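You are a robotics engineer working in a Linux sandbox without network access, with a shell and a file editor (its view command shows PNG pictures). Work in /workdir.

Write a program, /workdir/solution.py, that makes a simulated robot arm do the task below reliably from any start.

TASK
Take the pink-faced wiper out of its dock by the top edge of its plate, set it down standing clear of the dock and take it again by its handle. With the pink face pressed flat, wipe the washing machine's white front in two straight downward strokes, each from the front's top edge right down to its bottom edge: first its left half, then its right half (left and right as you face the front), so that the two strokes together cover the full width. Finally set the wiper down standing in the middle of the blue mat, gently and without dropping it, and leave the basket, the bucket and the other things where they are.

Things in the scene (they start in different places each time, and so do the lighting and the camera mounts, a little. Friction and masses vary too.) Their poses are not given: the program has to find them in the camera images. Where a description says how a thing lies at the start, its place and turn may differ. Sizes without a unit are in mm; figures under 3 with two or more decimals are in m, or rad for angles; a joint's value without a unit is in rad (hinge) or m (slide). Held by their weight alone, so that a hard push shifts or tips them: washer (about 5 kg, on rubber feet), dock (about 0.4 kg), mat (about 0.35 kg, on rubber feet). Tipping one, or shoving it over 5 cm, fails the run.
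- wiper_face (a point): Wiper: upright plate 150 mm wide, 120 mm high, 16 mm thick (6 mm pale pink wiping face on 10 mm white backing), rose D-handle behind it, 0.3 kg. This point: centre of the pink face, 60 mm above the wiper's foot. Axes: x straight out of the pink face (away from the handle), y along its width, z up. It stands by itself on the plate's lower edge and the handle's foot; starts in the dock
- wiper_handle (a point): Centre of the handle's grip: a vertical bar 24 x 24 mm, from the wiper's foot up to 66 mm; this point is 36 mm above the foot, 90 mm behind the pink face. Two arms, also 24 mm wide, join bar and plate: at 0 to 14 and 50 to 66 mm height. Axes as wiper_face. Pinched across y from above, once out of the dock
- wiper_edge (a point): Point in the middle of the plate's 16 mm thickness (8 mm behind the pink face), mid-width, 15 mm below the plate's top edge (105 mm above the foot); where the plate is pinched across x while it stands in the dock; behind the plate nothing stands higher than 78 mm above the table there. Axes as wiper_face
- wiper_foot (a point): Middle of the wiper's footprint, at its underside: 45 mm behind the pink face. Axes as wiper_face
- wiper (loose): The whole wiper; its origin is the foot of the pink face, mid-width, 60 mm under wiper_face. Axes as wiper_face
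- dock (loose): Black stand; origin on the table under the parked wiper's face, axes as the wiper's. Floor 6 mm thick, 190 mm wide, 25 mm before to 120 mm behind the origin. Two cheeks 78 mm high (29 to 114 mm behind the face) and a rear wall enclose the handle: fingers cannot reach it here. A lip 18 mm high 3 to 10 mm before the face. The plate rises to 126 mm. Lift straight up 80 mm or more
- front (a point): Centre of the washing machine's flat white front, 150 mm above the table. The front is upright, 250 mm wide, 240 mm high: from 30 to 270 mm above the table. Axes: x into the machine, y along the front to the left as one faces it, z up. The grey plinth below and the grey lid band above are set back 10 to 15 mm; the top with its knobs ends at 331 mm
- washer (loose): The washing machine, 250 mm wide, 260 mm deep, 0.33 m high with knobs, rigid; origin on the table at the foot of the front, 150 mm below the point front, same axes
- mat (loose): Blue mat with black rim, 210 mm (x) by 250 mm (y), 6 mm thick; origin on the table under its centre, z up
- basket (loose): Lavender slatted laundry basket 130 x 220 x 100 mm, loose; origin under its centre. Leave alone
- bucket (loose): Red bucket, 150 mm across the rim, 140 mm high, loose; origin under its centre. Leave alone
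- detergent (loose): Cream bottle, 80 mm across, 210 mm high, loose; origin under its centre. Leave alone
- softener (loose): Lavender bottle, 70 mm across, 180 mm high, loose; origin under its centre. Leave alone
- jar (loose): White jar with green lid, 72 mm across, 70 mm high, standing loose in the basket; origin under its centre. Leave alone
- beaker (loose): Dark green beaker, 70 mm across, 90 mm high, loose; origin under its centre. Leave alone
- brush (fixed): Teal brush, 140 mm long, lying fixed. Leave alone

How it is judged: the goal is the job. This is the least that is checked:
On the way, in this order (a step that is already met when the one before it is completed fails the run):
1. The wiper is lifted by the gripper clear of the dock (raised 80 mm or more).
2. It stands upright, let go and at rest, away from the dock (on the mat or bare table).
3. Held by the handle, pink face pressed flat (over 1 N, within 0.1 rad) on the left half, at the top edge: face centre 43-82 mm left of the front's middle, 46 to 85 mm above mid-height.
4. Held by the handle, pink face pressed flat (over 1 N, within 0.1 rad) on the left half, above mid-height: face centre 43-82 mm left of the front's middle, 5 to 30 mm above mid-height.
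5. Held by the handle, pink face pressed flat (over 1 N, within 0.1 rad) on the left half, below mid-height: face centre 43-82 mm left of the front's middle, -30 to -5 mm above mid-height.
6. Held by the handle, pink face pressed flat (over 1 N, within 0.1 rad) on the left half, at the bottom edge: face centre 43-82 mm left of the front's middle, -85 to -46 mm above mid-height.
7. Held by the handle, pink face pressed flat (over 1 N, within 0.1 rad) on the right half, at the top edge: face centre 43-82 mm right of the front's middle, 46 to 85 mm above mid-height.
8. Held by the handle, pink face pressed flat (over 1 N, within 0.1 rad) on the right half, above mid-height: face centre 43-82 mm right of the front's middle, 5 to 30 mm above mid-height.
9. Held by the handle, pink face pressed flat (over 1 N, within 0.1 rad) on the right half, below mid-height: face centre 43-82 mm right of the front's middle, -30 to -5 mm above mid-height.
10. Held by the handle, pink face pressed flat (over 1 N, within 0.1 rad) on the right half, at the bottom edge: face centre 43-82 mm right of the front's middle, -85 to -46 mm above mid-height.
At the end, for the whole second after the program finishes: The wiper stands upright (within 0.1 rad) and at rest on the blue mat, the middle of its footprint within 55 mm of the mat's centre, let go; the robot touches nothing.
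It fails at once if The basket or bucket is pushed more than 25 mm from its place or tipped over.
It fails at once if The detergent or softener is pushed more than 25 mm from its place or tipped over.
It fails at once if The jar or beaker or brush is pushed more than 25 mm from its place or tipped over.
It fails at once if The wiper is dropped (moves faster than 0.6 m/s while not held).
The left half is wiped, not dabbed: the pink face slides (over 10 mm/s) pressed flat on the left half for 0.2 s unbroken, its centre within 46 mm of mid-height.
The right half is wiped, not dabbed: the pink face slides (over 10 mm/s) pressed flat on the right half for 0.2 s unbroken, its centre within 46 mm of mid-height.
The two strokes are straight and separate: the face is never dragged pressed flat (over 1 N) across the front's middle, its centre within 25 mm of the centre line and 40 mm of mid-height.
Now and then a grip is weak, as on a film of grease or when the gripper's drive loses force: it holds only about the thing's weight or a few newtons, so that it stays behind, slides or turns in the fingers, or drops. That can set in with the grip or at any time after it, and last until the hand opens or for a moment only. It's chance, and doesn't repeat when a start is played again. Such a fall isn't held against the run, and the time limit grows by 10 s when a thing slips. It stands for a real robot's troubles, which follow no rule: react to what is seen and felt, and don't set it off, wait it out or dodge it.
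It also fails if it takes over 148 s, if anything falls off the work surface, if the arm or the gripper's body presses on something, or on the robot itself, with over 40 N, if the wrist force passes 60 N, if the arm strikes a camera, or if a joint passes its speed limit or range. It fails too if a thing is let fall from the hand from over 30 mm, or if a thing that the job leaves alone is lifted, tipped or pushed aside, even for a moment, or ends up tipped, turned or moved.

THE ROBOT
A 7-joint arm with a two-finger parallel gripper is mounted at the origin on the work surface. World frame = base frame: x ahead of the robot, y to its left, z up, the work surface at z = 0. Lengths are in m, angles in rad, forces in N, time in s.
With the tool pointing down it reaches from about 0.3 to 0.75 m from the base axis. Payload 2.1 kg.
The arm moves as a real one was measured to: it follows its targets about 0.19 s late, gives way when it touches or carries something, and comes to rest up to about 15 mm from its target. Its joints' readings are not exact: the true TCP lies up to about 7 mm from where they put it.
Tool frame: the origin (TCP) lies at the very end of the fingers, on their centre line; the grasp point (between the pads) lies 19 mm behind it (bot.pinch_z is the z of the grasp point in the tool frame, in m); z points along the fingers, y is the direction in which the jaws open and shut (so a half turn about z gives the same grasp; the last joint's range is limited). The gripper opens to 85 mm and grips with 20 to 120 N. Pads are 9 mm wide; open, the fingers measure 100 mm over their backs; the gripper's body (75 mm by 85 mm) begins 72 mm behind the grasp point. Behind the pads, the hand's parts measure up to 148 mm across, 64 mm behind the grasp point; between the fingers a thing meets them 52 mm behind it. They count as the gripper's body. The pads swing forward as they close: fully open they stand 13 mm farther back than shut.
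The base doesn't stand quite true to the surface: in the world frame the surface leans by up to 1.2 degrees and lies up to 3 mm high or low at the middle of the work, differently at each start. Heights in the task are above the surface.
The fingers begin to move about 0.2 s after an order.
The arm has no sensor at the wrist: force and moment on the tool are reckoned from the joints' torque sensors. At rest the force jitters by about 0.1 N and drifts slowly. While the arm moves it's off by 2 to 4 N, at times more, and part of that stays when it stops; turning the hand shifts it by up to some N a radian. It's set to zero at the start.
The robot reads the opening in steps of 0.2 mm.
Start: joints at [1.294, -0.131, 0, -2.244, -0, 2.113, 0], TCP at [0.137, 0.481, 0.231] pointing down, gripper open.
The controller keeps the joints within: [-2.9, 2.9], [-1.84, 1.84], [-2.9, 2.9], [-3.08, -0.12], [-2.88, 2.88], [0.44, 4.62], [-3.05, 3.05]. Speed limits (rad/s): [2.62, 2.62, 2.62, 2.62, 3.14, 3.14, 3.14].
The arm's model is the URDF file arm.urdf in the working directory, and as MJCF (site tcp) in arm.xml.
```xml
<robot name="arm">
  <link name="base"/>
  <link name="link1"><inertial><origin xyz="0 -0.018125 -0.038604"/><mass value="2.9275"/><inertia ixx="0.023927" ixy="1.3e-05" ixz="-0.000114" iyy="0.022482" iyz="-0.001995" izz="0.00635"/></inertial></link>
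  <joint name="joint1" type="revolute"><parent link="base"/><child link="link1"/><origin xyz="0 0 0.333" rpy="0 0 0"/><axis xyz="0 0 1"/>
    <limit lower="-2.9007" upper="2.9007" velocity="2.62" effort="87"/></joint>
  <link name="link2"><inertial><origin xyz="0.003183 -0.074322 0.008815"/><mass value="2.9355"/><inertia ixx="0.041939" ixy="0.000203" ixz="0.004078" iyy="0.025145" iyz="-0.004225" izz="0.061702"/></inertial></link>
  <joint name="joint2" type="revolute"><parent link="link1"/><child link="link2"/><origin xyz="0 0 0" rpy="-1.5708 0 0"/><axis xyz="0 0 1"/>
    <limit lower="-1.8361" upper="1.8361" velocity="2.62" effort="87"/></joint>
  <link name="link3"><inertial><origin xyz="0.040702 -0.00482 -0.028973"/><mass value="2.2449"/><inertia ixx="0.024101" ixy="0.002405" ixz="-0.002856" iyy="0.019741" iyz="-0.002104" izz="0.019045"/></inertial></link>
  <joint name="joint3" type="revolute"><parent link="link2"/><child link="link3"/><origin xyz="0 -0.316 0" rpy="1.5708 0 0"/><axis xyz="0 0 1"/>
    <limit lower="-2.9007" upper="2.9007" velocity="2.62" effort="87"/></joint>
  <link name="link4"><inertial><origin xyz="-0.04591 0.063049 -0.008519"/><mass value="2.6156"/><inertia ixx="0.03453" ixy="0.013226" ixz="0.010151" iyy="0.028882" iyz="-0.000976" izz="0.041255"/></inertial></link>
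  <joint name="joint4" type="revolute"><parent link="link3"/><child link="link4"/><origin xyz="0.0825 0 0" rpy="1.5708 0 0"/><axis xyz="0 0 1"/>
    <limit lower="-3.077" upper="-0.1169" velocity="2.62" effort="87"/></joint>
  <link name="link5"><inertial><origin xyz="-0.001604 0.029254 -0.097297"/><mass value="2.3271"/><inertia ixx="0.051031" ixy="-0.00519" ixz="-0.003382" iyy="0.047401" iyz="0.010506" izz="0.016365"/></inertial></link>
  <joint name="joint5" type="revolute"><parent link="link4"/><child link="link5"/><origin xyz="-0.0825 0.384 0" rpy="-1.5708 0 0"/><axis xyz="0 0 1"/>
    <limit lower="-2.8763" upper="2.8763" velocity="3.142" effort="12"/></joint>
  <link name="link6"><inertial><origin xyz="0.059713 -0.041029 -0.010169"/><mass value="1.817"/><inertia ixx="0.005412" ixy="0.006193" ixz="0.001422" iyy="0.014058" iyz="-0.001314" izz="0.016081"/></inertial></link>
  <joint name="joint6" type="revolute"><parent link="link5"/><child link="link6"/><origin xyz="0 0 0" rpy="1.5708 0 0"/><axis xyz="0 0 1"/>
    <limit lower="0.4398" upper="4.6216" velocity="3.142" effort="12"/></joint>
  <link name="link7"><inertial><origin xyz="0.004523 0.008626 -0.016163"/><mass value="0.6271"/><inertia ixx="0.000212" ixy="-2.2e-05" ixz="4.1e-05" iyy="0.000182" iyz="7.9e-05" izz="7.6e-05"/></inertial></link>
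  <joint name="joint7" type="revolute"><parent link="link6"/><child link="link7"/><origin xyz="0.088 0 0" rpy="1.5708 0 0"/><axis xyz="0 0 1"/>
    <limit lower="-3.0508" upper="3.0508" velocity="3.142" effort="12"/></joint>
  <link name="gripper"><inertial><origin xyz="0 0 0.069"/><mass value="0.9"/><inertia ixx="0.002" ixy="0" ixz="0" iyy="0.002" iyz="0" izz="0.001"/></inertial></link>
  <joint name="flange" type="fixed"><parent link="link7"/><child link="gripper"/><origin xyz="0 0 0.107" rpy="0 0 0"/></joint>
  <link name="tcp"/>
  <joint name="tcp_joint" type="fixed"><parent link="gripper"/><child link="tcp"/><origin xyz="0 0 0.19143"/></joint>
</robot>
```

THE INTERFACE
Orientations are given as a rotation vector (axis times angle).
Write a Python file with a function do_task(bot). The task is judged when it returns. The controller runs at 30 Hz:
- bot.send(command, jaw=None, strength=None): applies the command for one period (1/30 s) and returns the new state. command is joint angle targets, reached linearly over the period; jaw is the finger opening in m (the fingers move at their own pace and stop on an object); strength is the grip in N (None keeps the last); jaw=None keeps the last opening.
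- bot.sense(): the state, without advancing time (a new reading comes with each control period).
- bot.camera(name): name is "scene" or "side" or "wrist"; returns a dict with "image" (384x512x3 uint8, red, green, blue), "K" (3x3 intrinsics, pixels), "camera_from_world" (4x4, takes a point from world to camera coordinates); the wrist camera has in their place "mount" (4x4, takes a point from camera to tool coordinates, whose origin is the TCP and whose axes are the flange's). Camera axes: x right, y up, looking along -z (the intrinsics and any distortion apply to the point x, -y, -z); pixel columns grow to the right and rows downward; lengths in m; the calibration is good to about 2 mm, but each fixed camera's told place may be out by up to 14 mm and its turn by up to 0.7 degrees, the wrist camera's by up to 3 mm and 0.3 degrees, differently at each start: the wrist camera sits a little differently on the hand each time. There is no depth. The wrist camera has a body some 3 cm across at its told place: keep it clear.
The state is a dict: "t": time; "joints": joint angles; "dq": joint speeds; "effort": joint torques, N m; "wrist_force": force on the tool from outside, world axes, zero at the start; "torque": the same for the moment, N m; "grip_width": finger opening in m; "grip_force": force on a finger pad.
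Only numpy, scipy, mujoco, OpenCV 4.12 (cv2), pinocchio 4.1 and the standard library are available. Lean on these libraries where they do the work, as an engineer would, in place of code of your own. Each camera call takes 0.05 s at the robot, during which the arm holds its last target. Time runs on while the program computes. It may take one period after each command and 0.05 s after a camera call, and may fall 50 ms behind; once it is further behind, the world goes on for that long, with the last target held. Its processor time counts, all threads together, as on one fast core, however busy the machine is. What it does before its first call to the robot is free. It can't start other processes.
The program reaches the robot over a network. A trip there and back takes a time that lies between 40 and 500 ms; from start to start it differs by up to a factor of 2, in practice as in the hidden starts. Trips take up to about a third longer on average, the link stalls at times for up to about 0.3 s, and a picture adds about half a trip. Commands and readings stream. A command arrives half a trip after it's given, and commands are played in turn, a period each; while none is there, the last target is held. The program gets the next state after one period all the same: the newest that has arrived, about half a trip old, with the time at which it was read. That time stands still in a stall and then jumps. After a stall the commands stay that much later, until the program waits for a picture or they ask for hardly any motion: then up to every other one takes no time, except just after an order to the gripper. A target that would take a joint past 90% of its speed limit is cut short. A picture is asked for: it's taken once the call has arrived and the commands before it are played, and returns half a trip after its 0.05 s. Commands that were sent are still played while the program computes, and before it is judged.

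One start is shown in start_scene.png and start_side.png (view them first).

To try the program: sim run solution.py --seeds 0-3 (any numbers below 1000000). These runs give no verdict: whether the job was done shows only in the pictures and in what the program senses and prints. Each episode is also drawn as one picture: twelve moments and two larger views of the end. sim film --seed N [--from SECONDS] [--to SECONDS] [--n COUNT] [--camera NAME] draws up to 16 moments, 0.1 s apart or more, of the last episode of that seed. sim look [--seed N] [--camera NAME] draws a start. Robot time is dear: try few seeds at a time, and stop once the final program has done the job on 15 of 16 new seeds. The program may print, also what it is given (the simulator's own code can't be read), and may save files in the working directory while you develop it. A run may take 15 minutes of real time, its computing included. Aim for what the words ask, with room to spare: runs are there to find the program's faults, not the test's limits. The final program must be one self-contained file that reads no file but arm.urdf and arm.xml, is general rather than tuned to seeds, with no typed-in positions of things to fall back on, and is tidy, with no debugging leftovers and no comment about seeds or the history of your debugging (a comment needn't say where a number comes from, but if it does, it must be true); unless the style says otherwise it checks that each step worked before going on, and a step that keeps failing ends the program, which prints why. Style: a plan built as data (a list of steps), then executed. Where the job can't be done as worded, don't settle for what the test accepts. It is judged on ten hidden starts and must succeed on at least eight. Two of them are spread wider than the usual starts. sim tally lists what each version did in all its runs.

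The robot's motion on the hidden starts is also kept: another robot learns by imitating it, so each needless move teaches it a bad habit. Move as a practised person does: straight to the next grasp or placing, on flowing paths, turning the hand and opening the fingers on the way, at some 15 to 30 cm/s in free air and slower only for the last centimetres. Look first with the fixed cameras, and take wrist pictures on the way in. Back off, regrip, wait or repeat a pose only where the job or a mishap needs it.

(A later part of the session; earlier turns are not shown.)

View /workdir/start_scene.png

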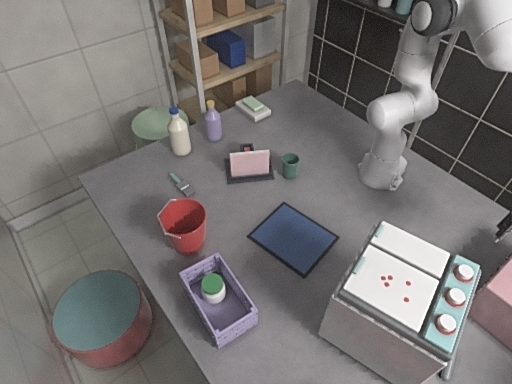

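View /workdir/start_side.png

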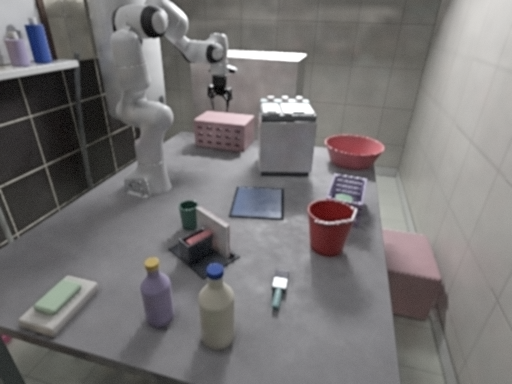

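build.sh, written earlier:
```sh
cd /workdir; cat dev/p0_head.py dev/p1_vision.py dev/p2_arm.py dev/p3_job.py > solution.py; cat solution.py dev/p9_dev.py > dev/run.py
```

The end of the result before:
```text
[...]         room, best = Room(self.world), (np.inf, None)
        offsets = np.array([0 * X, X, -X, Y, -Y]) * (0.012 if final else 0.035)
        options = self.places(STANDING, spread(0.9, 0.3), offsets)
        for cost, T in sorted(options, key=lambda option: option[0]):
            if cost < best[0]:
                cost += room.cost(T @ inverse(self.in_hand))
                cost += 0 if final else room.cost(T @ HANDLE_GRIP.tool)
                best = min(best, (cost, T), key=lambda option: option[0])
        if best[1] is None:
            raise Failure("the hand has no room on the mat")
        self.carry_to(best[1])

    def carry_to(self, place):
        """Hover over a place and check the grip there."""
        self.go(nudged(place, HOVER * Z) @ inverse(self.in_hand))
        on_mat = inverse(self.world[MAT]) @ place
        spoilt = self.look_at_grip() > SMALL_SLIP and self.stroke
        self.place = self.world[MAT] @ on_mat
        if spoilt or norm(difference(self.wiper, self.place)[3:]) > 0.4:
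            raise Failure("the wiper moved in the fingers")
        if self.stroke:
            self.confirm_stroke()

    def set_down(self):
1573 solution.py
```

```bash
cd /workdir && python3 - <<'E'
import sys; sys.path.insert(0,'dev'); from ed import *
sub('dev/p1_vision.py',[("# Paints of rank 0 and 1 look darker than any higher rank in every light.","# Across an edge, paints of rank 0 and 1 are taken to look darker than any of higher rank."),
('''    """Painted boxes (paint, x0, x1, y0, y1, z0, z1 in mm), sampled on edges, faces and around."""
''','''    """Painted boxes (paint, x0, x1, y0, y1, z0, z1 in mm), sampled on edges, faces and around.

    Samples lie about step mm apart, with no fewer than least to an edge."""
''')])
sub('dev/p3_job.py',[('''print(f"not {milestone}: a thing that must be left alone is in the way of the stroke")''','''print(f"Given up on '{milestone}': a thing that must be left alone is in the way.")'''),
("        if end == 1 and upward.min() < -12:\n","        if end == 1 and upward.min() < -12:  # it came down on something\n")])
E
sh dev/build.sh; sim run solution.py --seeds 500-503; sim tally | tail -1
```

```text
seed 500: ran (39.03 s, 0.4 s of it while the program computed)
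  peaks (forces smoothed over 0.04 s; joint_speed as a share of its limit): {'wrist_N': 10.09, 'joint_speed': 0.32}
  printed:
    left wiped: 62 to 63 mm off the middle, 6 to 10 N
    right wiped: 61 to 66 mm off the middle, 6 to 11 N
    parked: 3 mm from the middle of the mat
    Done: both halves are wiped and the wiper stands on the mat.
seed 501: ran (36.32 s, 0.64 s of it while the program computed)
  peaks (forces smoothed over 0.04 s; joint_speed as a share of its limit): {'wrist_N': 10.29, 'joint_speed': 0.33}
  printed:
    left wiped: 63 to 64 mm off the middle, 5 to 9 N
    right wiped: 61 to 63 mm off the middle, 5 to 10 N
    parked: 1 mm from the middle of the mat
    Done: both halves are wiped and the wiper stands on the mat.
seed 502: ran (39.82 s, 0.27 s of it while the program computed)
  peaks (forces smoothed over 0.04 s; joint_speed as a share of its limit): {'wrist_N': 10.83, 'joint_speed': 0.33}
  printed:
    left wiped: 62 to 64 mm off the middle, 5 to 9 N
    right wiped: 61 to 63 mm off the middle, 6 to 10 N
    parked: 2 mm from the middle of the mat
    Done: both halves are wiped and the wiper stands on the mat.
seed 503: ran (36.93 s, 1.2 s of it while the program computed)
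  peaks (forces smoothed over 0.04 s; joint_speed as a share of its limit): {'wrist_N': 11.62, 'joint_speed': 0.37}
  printed:
    left wiped: 63 to 64 mm off the middle, 5 to 11 N
    right wiped: 52 to 54 mm off the middle, 5 to 10 N
    parked: 3 mm from the middle of the mat
    Done: both halves are wiped and the wiper stands on the mat.
seed 500 drawn, picture: /workdir/pics/film_37_500.png
seed 501 drawn, picture: /workdir/pics/film_37_501.png
seed 502 drawn, picture: /workdir/pics/film_37_502.png
seed 503 drawn, picture: /workdir/pics/film_37_503.png
4 run
version 13, solution.py as it stands: 4 runs, on seeds 500-503; peak wrist force 12 N, highest fall 0 mm, largest shift of a thing to be left alone 0 mm
```

```bash
cd /workdir && sim run solution.py --seeds 504-507; sim tally | tail -1
```

View /workdir/pics/film_37_503.png

```text
seed 504: ran (36.85 s, 0.25 s of it while the program computed)
  peaks (forces smoothed over 0.04 s; joint_speed as a share of its limit): {'wrist_N': 11.34, 'joint_speed': 0.31}
  printed:
    left wiped: 62 to 64 mm off the middle, 5 to 10 N
    right wiped: 55 to 56 mm off the middle, 5 to 11 N
    parked: 2 mm from the middle of the mat
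    Done: both halves are wiped and the wiper stands on the mat.
seed 505: ran (44.97 s, 1.07 s of it while the program computed)
  peaks (forces smoothed over 0.04 s; joint_speed as a share of its limit): {'wrist_N': 9.76, 'joint_speed': 0.3}
  printed:
    7.5 s: could not take the wiper by its top edge: the wiper is not where it should be
    left wiped: 63 to 64 mm off the middle, 5 to 8 N
    right wiped: 61 to 63 mm off the middle, 5 to 9 N
    parked: 3 mm from the middle of the mat
    Done: both halves are wiped and the wiper stands on the mat.
seed 506: ran (37.16 s, 0.49 s of it while the program computed)
  peaks (forces smoothed over 0.04 s; joint_speed as a share of its limit): {'wrist_N': 10.27, 'joint_speed': 0.33}
  printed:
    left wiped: 62 to 65 mm off the middle, 5 to 9 N
    right wiped: 61 to 65 mm off the middle, 5 to 8 N
    parked: 1 mm from the middle of the mat
    Done: both halves are wiped and the wiper stands on the mat.
seed 507: ran (38.66 s, 0.39 s of it while the program computed)
  peaks (forces smoothed over 0.04 s; joint_speed as a share of its limit): {'wrist_N': 10.78, 'joint_speed': 0.32}
  printed:
    left wiped: 62 to 64 mm off the middle, 5 to 9 N
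    right wiped: 61 to 64 mm off the middle, 5 to 10 N
    parked: 2 mm from the middle of the mat
    Done: both halves are wiped and the wiper stands on the mat.
seed 504 drawn, picture: /workdir/pics/film_41_504.png
seed 505 drawn, picture: /workdir/pics/film_41_505.png
seed 506 drawn, picture: /workdir/pics/film_41_506.png
seed 507 drawn, picture: /workdir/pics/film_41_507.png
4 run
version 13, solution.py as it stands: 8 runs, on seeds 500-507; peak wrist force 12 N, highest fall 0 mm, largest shift of a thing to be left alone 0 mm
```

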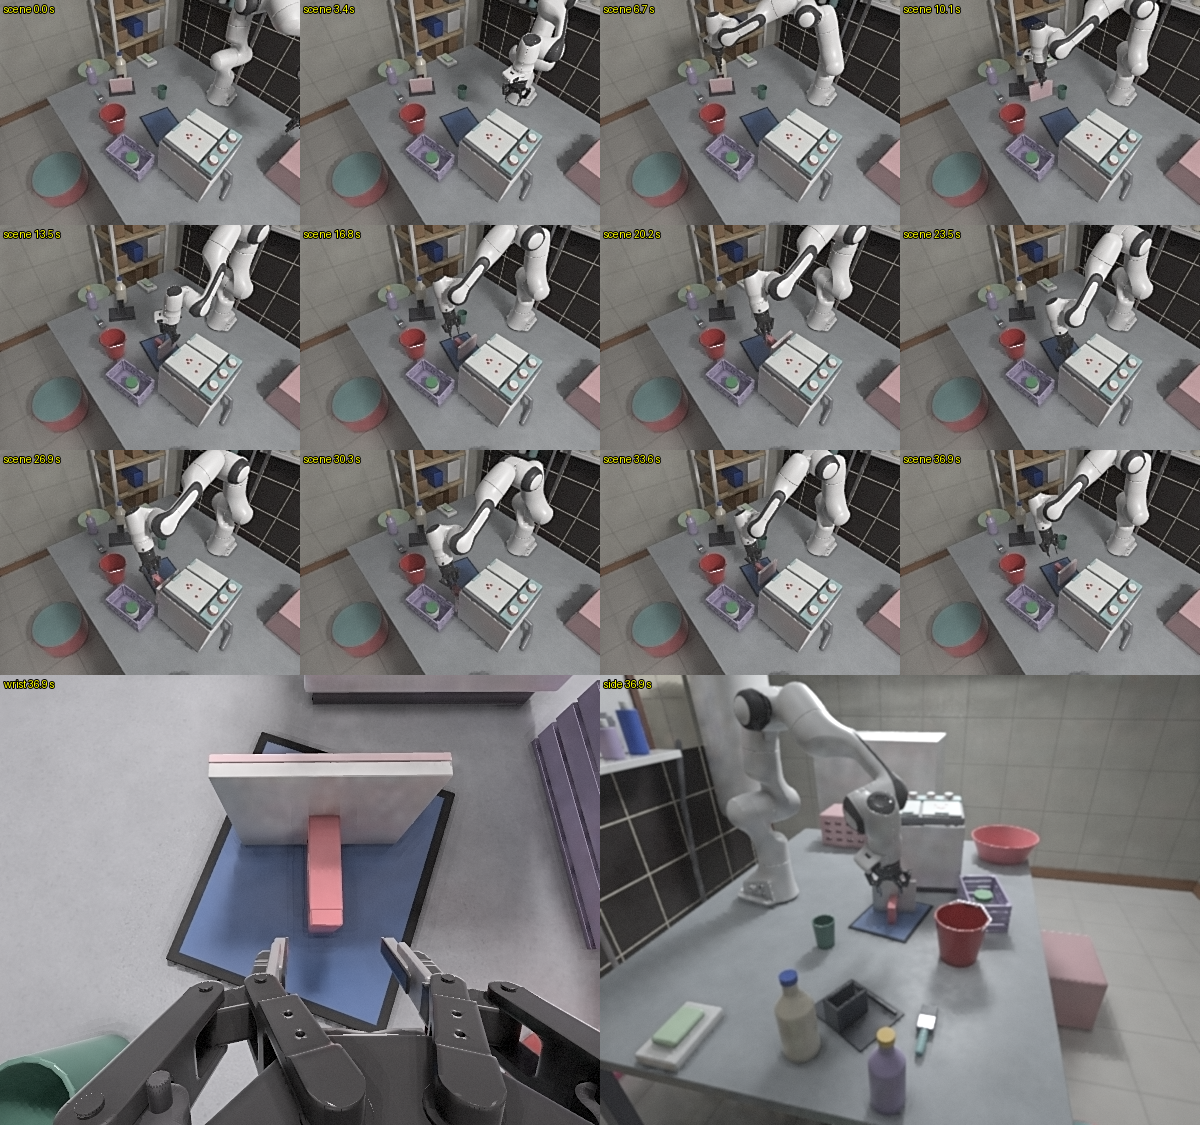

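```bash
cd /workdir && md5sum solution.py && sim run solution.py --seeds 508-511 2>&1 | tail -80
```

```text
c0647591f1d01d94f992d6b4b9bd7923  solution.py
seed 508: ran (45.88 s, 0.83 s of it while the program computed)
  peaks (forces smoothed over 0.04 s; joint_speed as a share of its limit): {'wrist_N': 10.01, 'joint_speed': 0.32}
  printed:
    9.4 s: could not lift it out and over the mat: the wiper slipped out of the fingers
    left wiped: 62 to 63 mm off the middle, 6 to 9 N
    right wiped: 61 to 65 mm off the middle, 6 to 10 N
    parked: 4 mm from the middle of the mat
    Done: both halves are wiped and the wiper stands on the mat.
seed 509: ran (35.1 s, 0.29 s of it while the program computed)
  peaks (forces smoothed over 0.04 s; joint_speed as a share of its limit): {'wrist_N': 10.52, 'joint_speed': 0.31}
  printed:
    left wiped: 63 to 64 mm off the middle, 6 to 10 N
    right wiped: 61 to 63 mm off the middle, 6 to 10 N
    parked: 11 mm from the middle of the mat
    Done: both halves are wiped and the wiper stands on the mat.
seed 510: ran (38.94 s, 0.34 s of it while the program computed)
  peaks (forces smoothed over 0.04 s; joint_speed as a share of its limit): {'wrist_N': 10.79, 'joint_speed': 0.31}
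  printed:
    left wiped: 62 to 63 mm off the middle, 5 to 8 N
    right wiped: 62 to 63 mm off the middle, 5 to 10 N
    parked: 2 mm from the middle of the mat
    Done: both halves are wiped and the wiper stands on the mat.
seed 511: ran (40.13 s, 0.68 s of it while the program computed)
  peaks (forces smoothed over 0.04 s; joint_speed as a share of its limit): {'wrist_N': 12.23, 'joint_speed': 0.31}
  printed:
    left wiped: 62 to 63 mm off the middle, 5 to 12 N
    right wiped: 61 to 64 mm off the middle, 6 to 12 N
    parked: 3 mm from the middle of the mat
    Done: both halves are wiped and the wiper stands on the mat.
seed 508 drawn, picture: /workdir/pics/film_45_508.png
seed 509 drawn, picture: /workdir/pics/film_45_509.png
seed 510 drawn, picture: /workdir/pics/film_45_510.png
seed 511 drawn, picture: /workdir/pics/film_45_511.png
4 run
```

View /workdir/pics/film_45_508.png

View /workdir/pics/film_45_509.png

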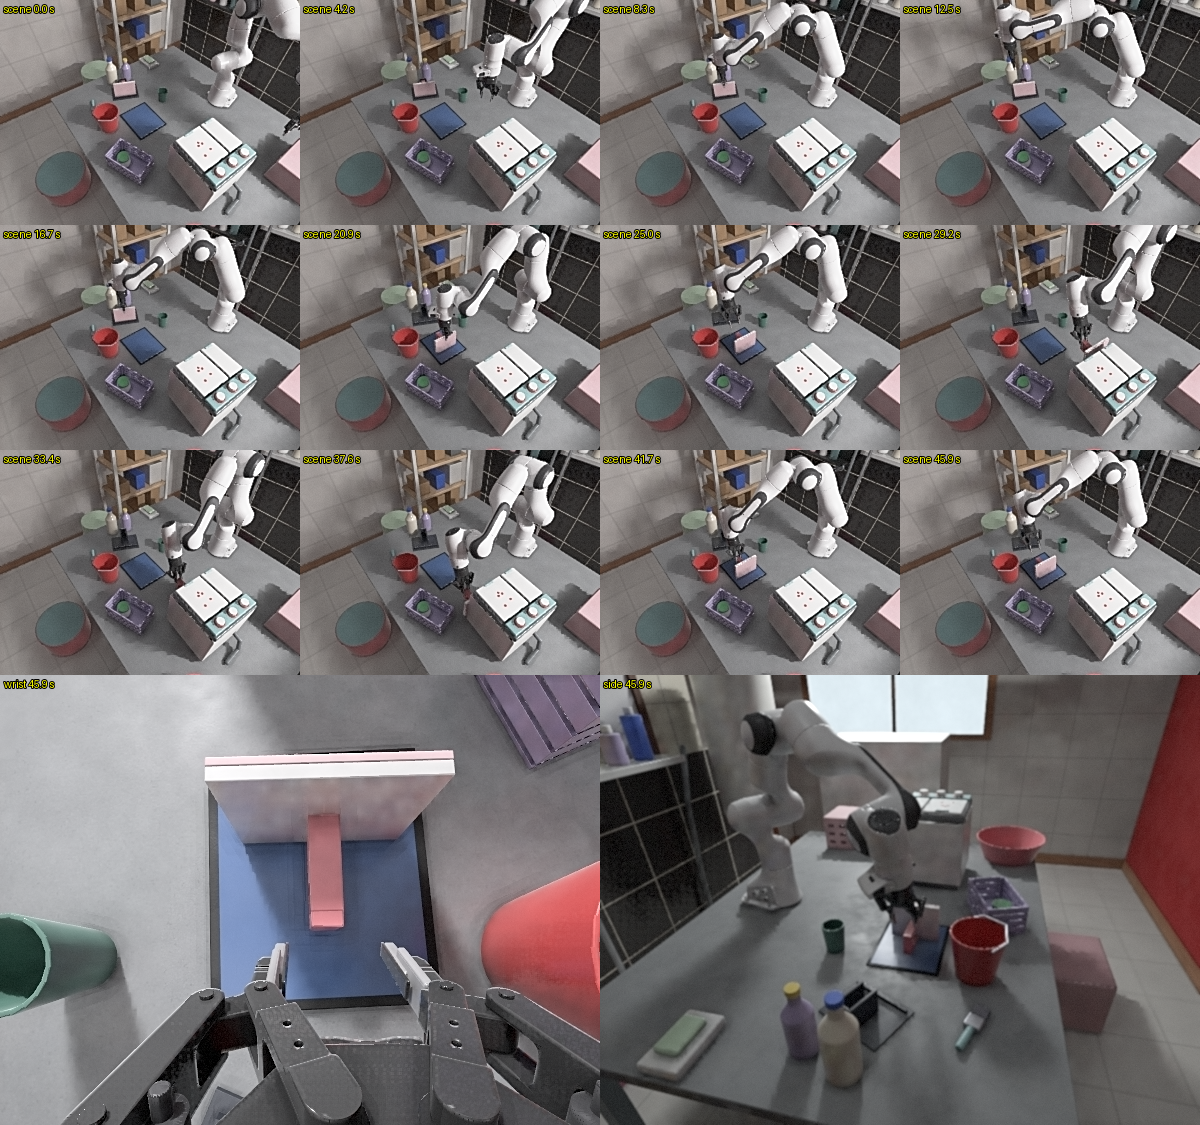

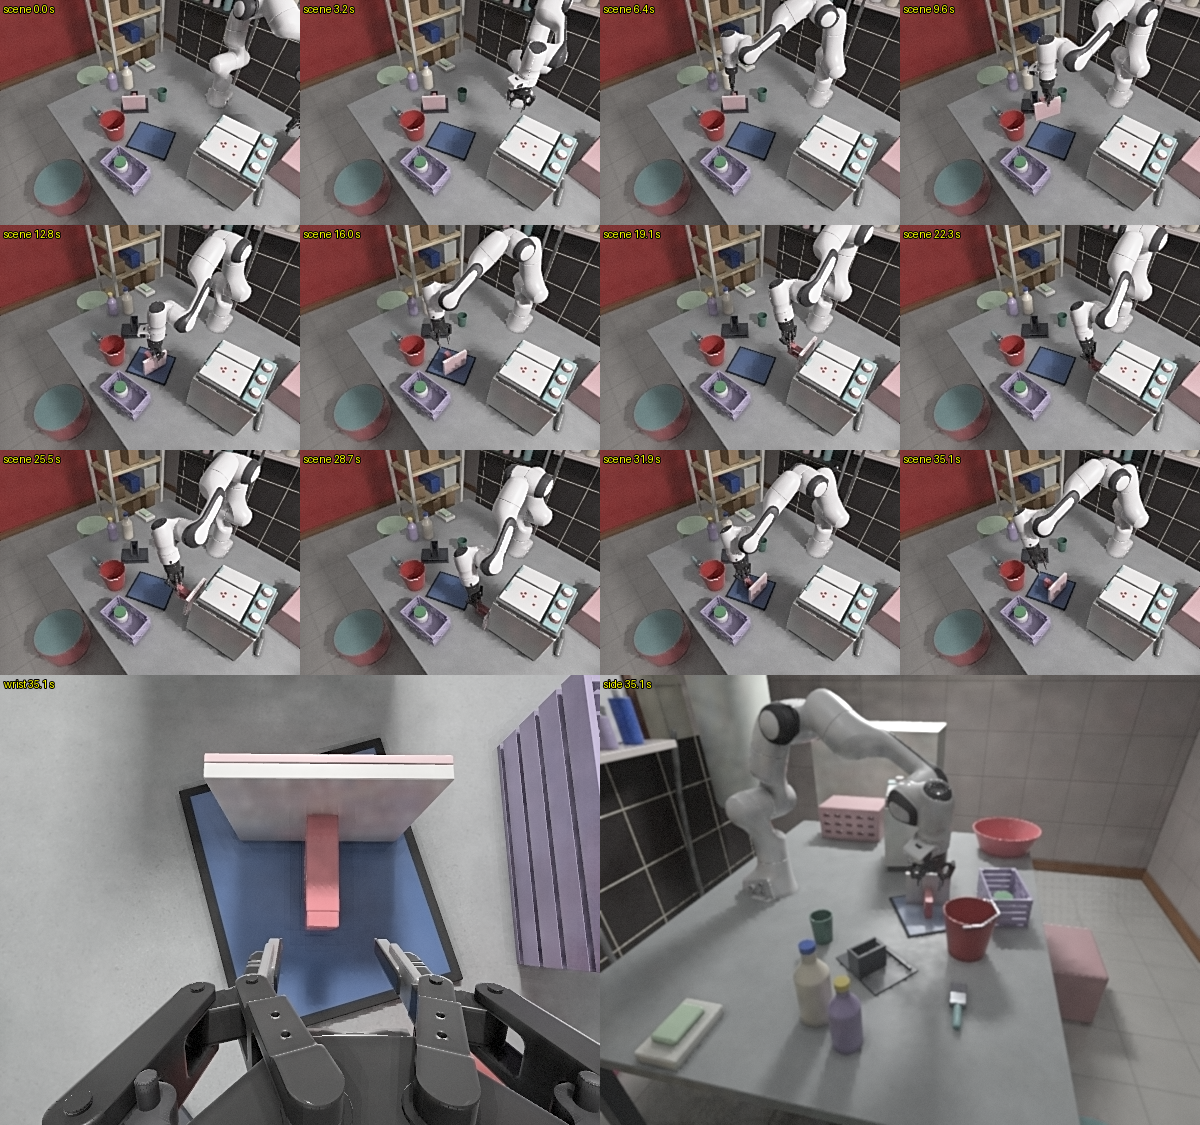

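```bash
cd /workdir && sim run solution.py --seeds 512-515 2>&1 | tail -80; sim tally | tail -40
```

```text
seed 512: ran (36.44 s, 0.53 s of it while the program computed)
  peaks (forces smoothed over 0.04 s; joint_speed as a share of its limit): {'wrist_N': 10.4, 'joint_speed': 0.31}
  printed:
    left wiped: 63 to 64 mm off the middle, 5 to 10 N
    right wiped: 61 to 63 mm off the middle, 5 to 11 N
    parked: 1 mm from the middle of the mat
    Done: both halves are wiped and the wiper stands on the mat.
seed 513: ran (37.67 s, 0.62 s of it while the program computed)
  peaks (forces smoothed over 0.04 s; joint_speed as a share of its limit): {'wrist_N': 10.33, 'joint_speed': 0.31}
  printed:
    left wiped: 61 to 64 mm off the middle, 6 to 11 N
    right wiped: 61 to 63 mm off the middle, 5 to 10 N
    parked: 2 mm from the middle of the mat
    Done: both halves are wiped and the wiper stands on the mat.
seed 514: ran (44.03 s, 0.82 s of it while the program computed)
  peaks (forces smoothed over 0.04 s; joint_speed as a share of its limit): {'wrist_N': 10.59, 'joint_speed': 0.33}
  printed:
    9.1 s: could not lift it out and over the mat: the wiper slipped out of the fingers
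    left wiped: 63 to 65 mm off the middle, 5 to 10 N
    right wiped: 60 to 65 mm off the middle, 6 to 12 N
    parked: 5 mm from the middle of the mat
    Done: both halves are wiped and the wiper stands on the mat.
seed 515: ran (38.44 s, 0.3 s of it while the program computed)
  peaks (forces smoothed over 0.04 s; joint_speed as a share of its limit): {'wrist_N': 12.04, 'joint_speed': 0.33}
  printed:
    left wiped: 62 to 64 mm off the middle, 2 to 11 N
    right wiped: 61 to 63 mm off the middle, 3 to 12 N
    parked: 3 mm from the middle of the mat
    Done: both halves are wiped and the wiper stands on the mat.
seed 512 drawn, picture: /workdir/pics/film_49_512.png
seed 513 drawn, picture: /workdir/pics/film_49_513.png
seed 514 drawn, picture: /workdir/pics/film_49_514.png
seed 515 drawn, picture: /workdir/pics/film_49_515.png
4 run
versions 1-1: 2 runs
version 2, dev/cap.py: 10 runs, on seeds 2-11; peak wrist force 0 N, highest fall 0 mm, largest shift of a thing to be left alone 0 mm
version 3, dev/ex1.py: 1 runs, on seeds 3; peak wrist force 1 N, highest fall 0 mm, largest shift of a thing to be left alone 0 mm
version 4, dev/run.py: 1 runs, on seeds 3; peak wrist force 12 N, highest fall 0 mm, largest shift of a thing to be left alone 0 mm
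version 5, dev/run.py: 5 runs, on seeds 0,2,4,6,9; peak wrist force 17 N, highest fall 1 mm, largest shift of a thing to be left alone 3 mm
version 6, dev/run.py: 3 runs, on seeds 1,5,9; peak wrist force 11 N, highest fall 0 mm, largest shift of a thing to be left alone 0 mm
version 7, dev/fault.py: 1 runs, on seeds 2; peak wrist force 13 N, highest fall 102 mm, largest shift of a thing to be left alone 0 mm
version 8, dev/fault.py: 1 runs, on seeds 4; peak wrist force 4 N, highest fall 40 mm, largest shift of a thing to be left alone 0 mm
version 9, dev/fault.py: 1 runs, on seeds 4; peak wrist force 10 N, highest fall 97 mm, largest shift of a thing to be left alone 0 mm
version 10, solution.py: 4 runs, on seeds 100-103; peak wrist force 11 N, highest fall 0 mm, largest shift of a thing to be left alone 1 mm
version 11, dev/run.py: 2 runs, on seeds 222,274; peak wrist force 43 N, highest fall 0 mm, largest shift of a thing to be left alone 214 mm
version 12, dev/run.py: 2 runs, on seeds 222,274; peak wrist force 12 N, highest fall 0 mm, largest shift of a thing to be left alone 0 mm
version 13, solution.py as it stands: 16 runs, on seeds 500-515; peak wrist force 12 N, highest fall 0 mm, largest shift of a thing to be left alone 0 mm
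```

```bash
cd /workdir && python3 - <<'E'
import glob,cv2,numpy as np,os
ims=[]
for s in range(500,516):
    f=sorted(glob.glob(f'pics/film_*_{s}.png'),key=os.path.getmtime)[0]
    im=cv2.imread(f); h=im.shape[0]
    w=cv2.resize(im[h-450:,:600],(360,270)); cv2.putText(w,str(s),(290,24),0,0.8,(0,255,255),2)
    ims.append(w)
cv2.imwrite('pics/ends.png',np.vstack([np.hstack(ims[i:i+4]) for i in range(0,16,4)]))
E
sim film --seed 515 --from 20.5 --to 33 --n 16 --camera wrist; md5sum solution.py; grep -n -i -E "seed|debug|todo|pickle|open\(" solution.py | head
```

View /workdir/pics/ends.png

```text
picture: /workdir/pics/part_7_515.png
c0647591f1d01d94f992d6b4b9bd7923  solution.py
```

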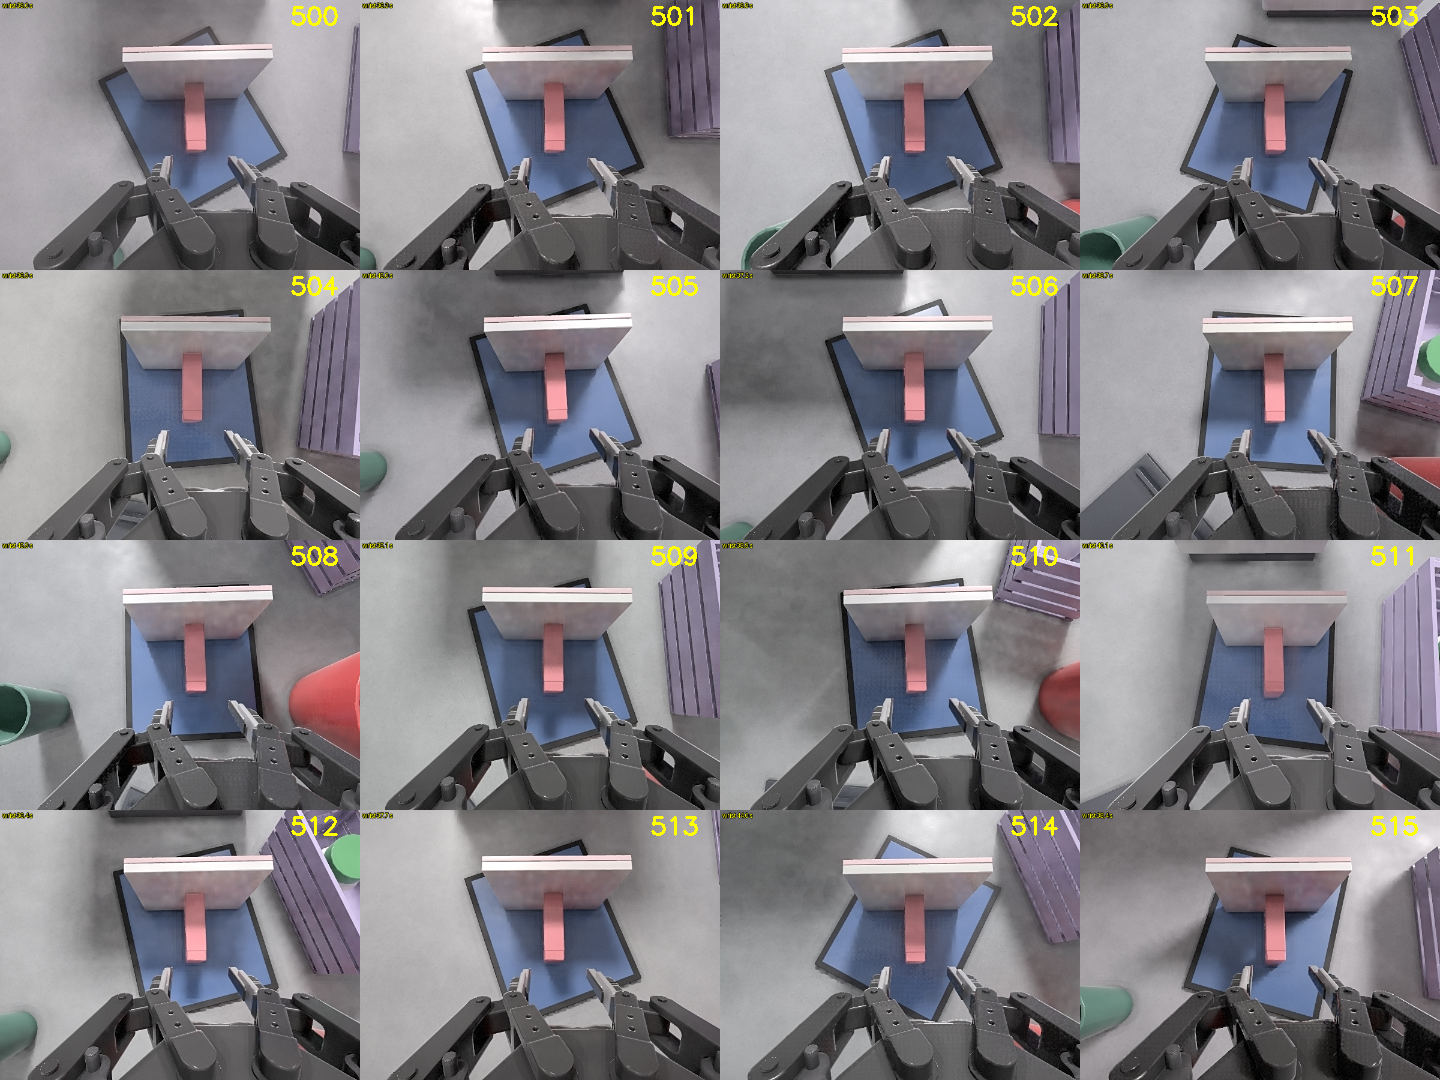

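View /workdir/pics/part_7_515.png

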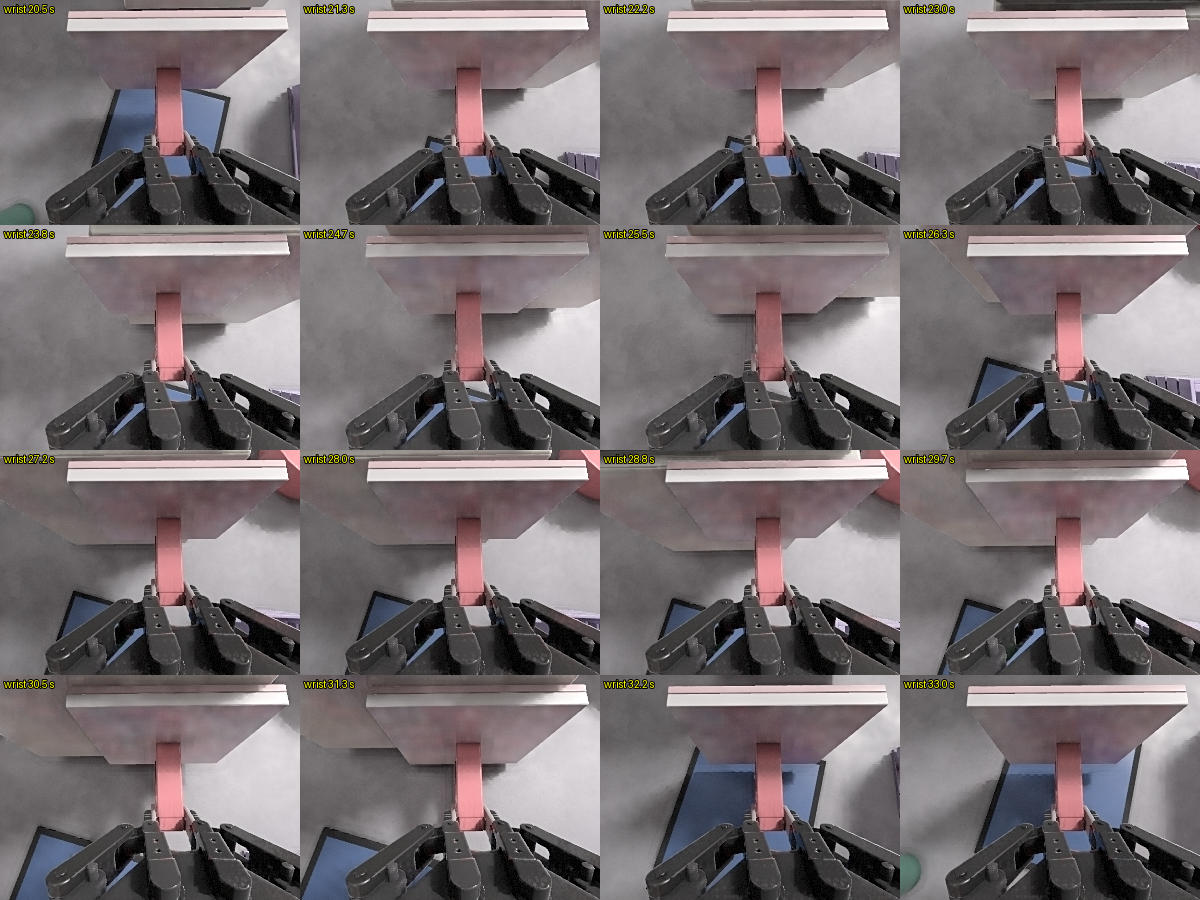

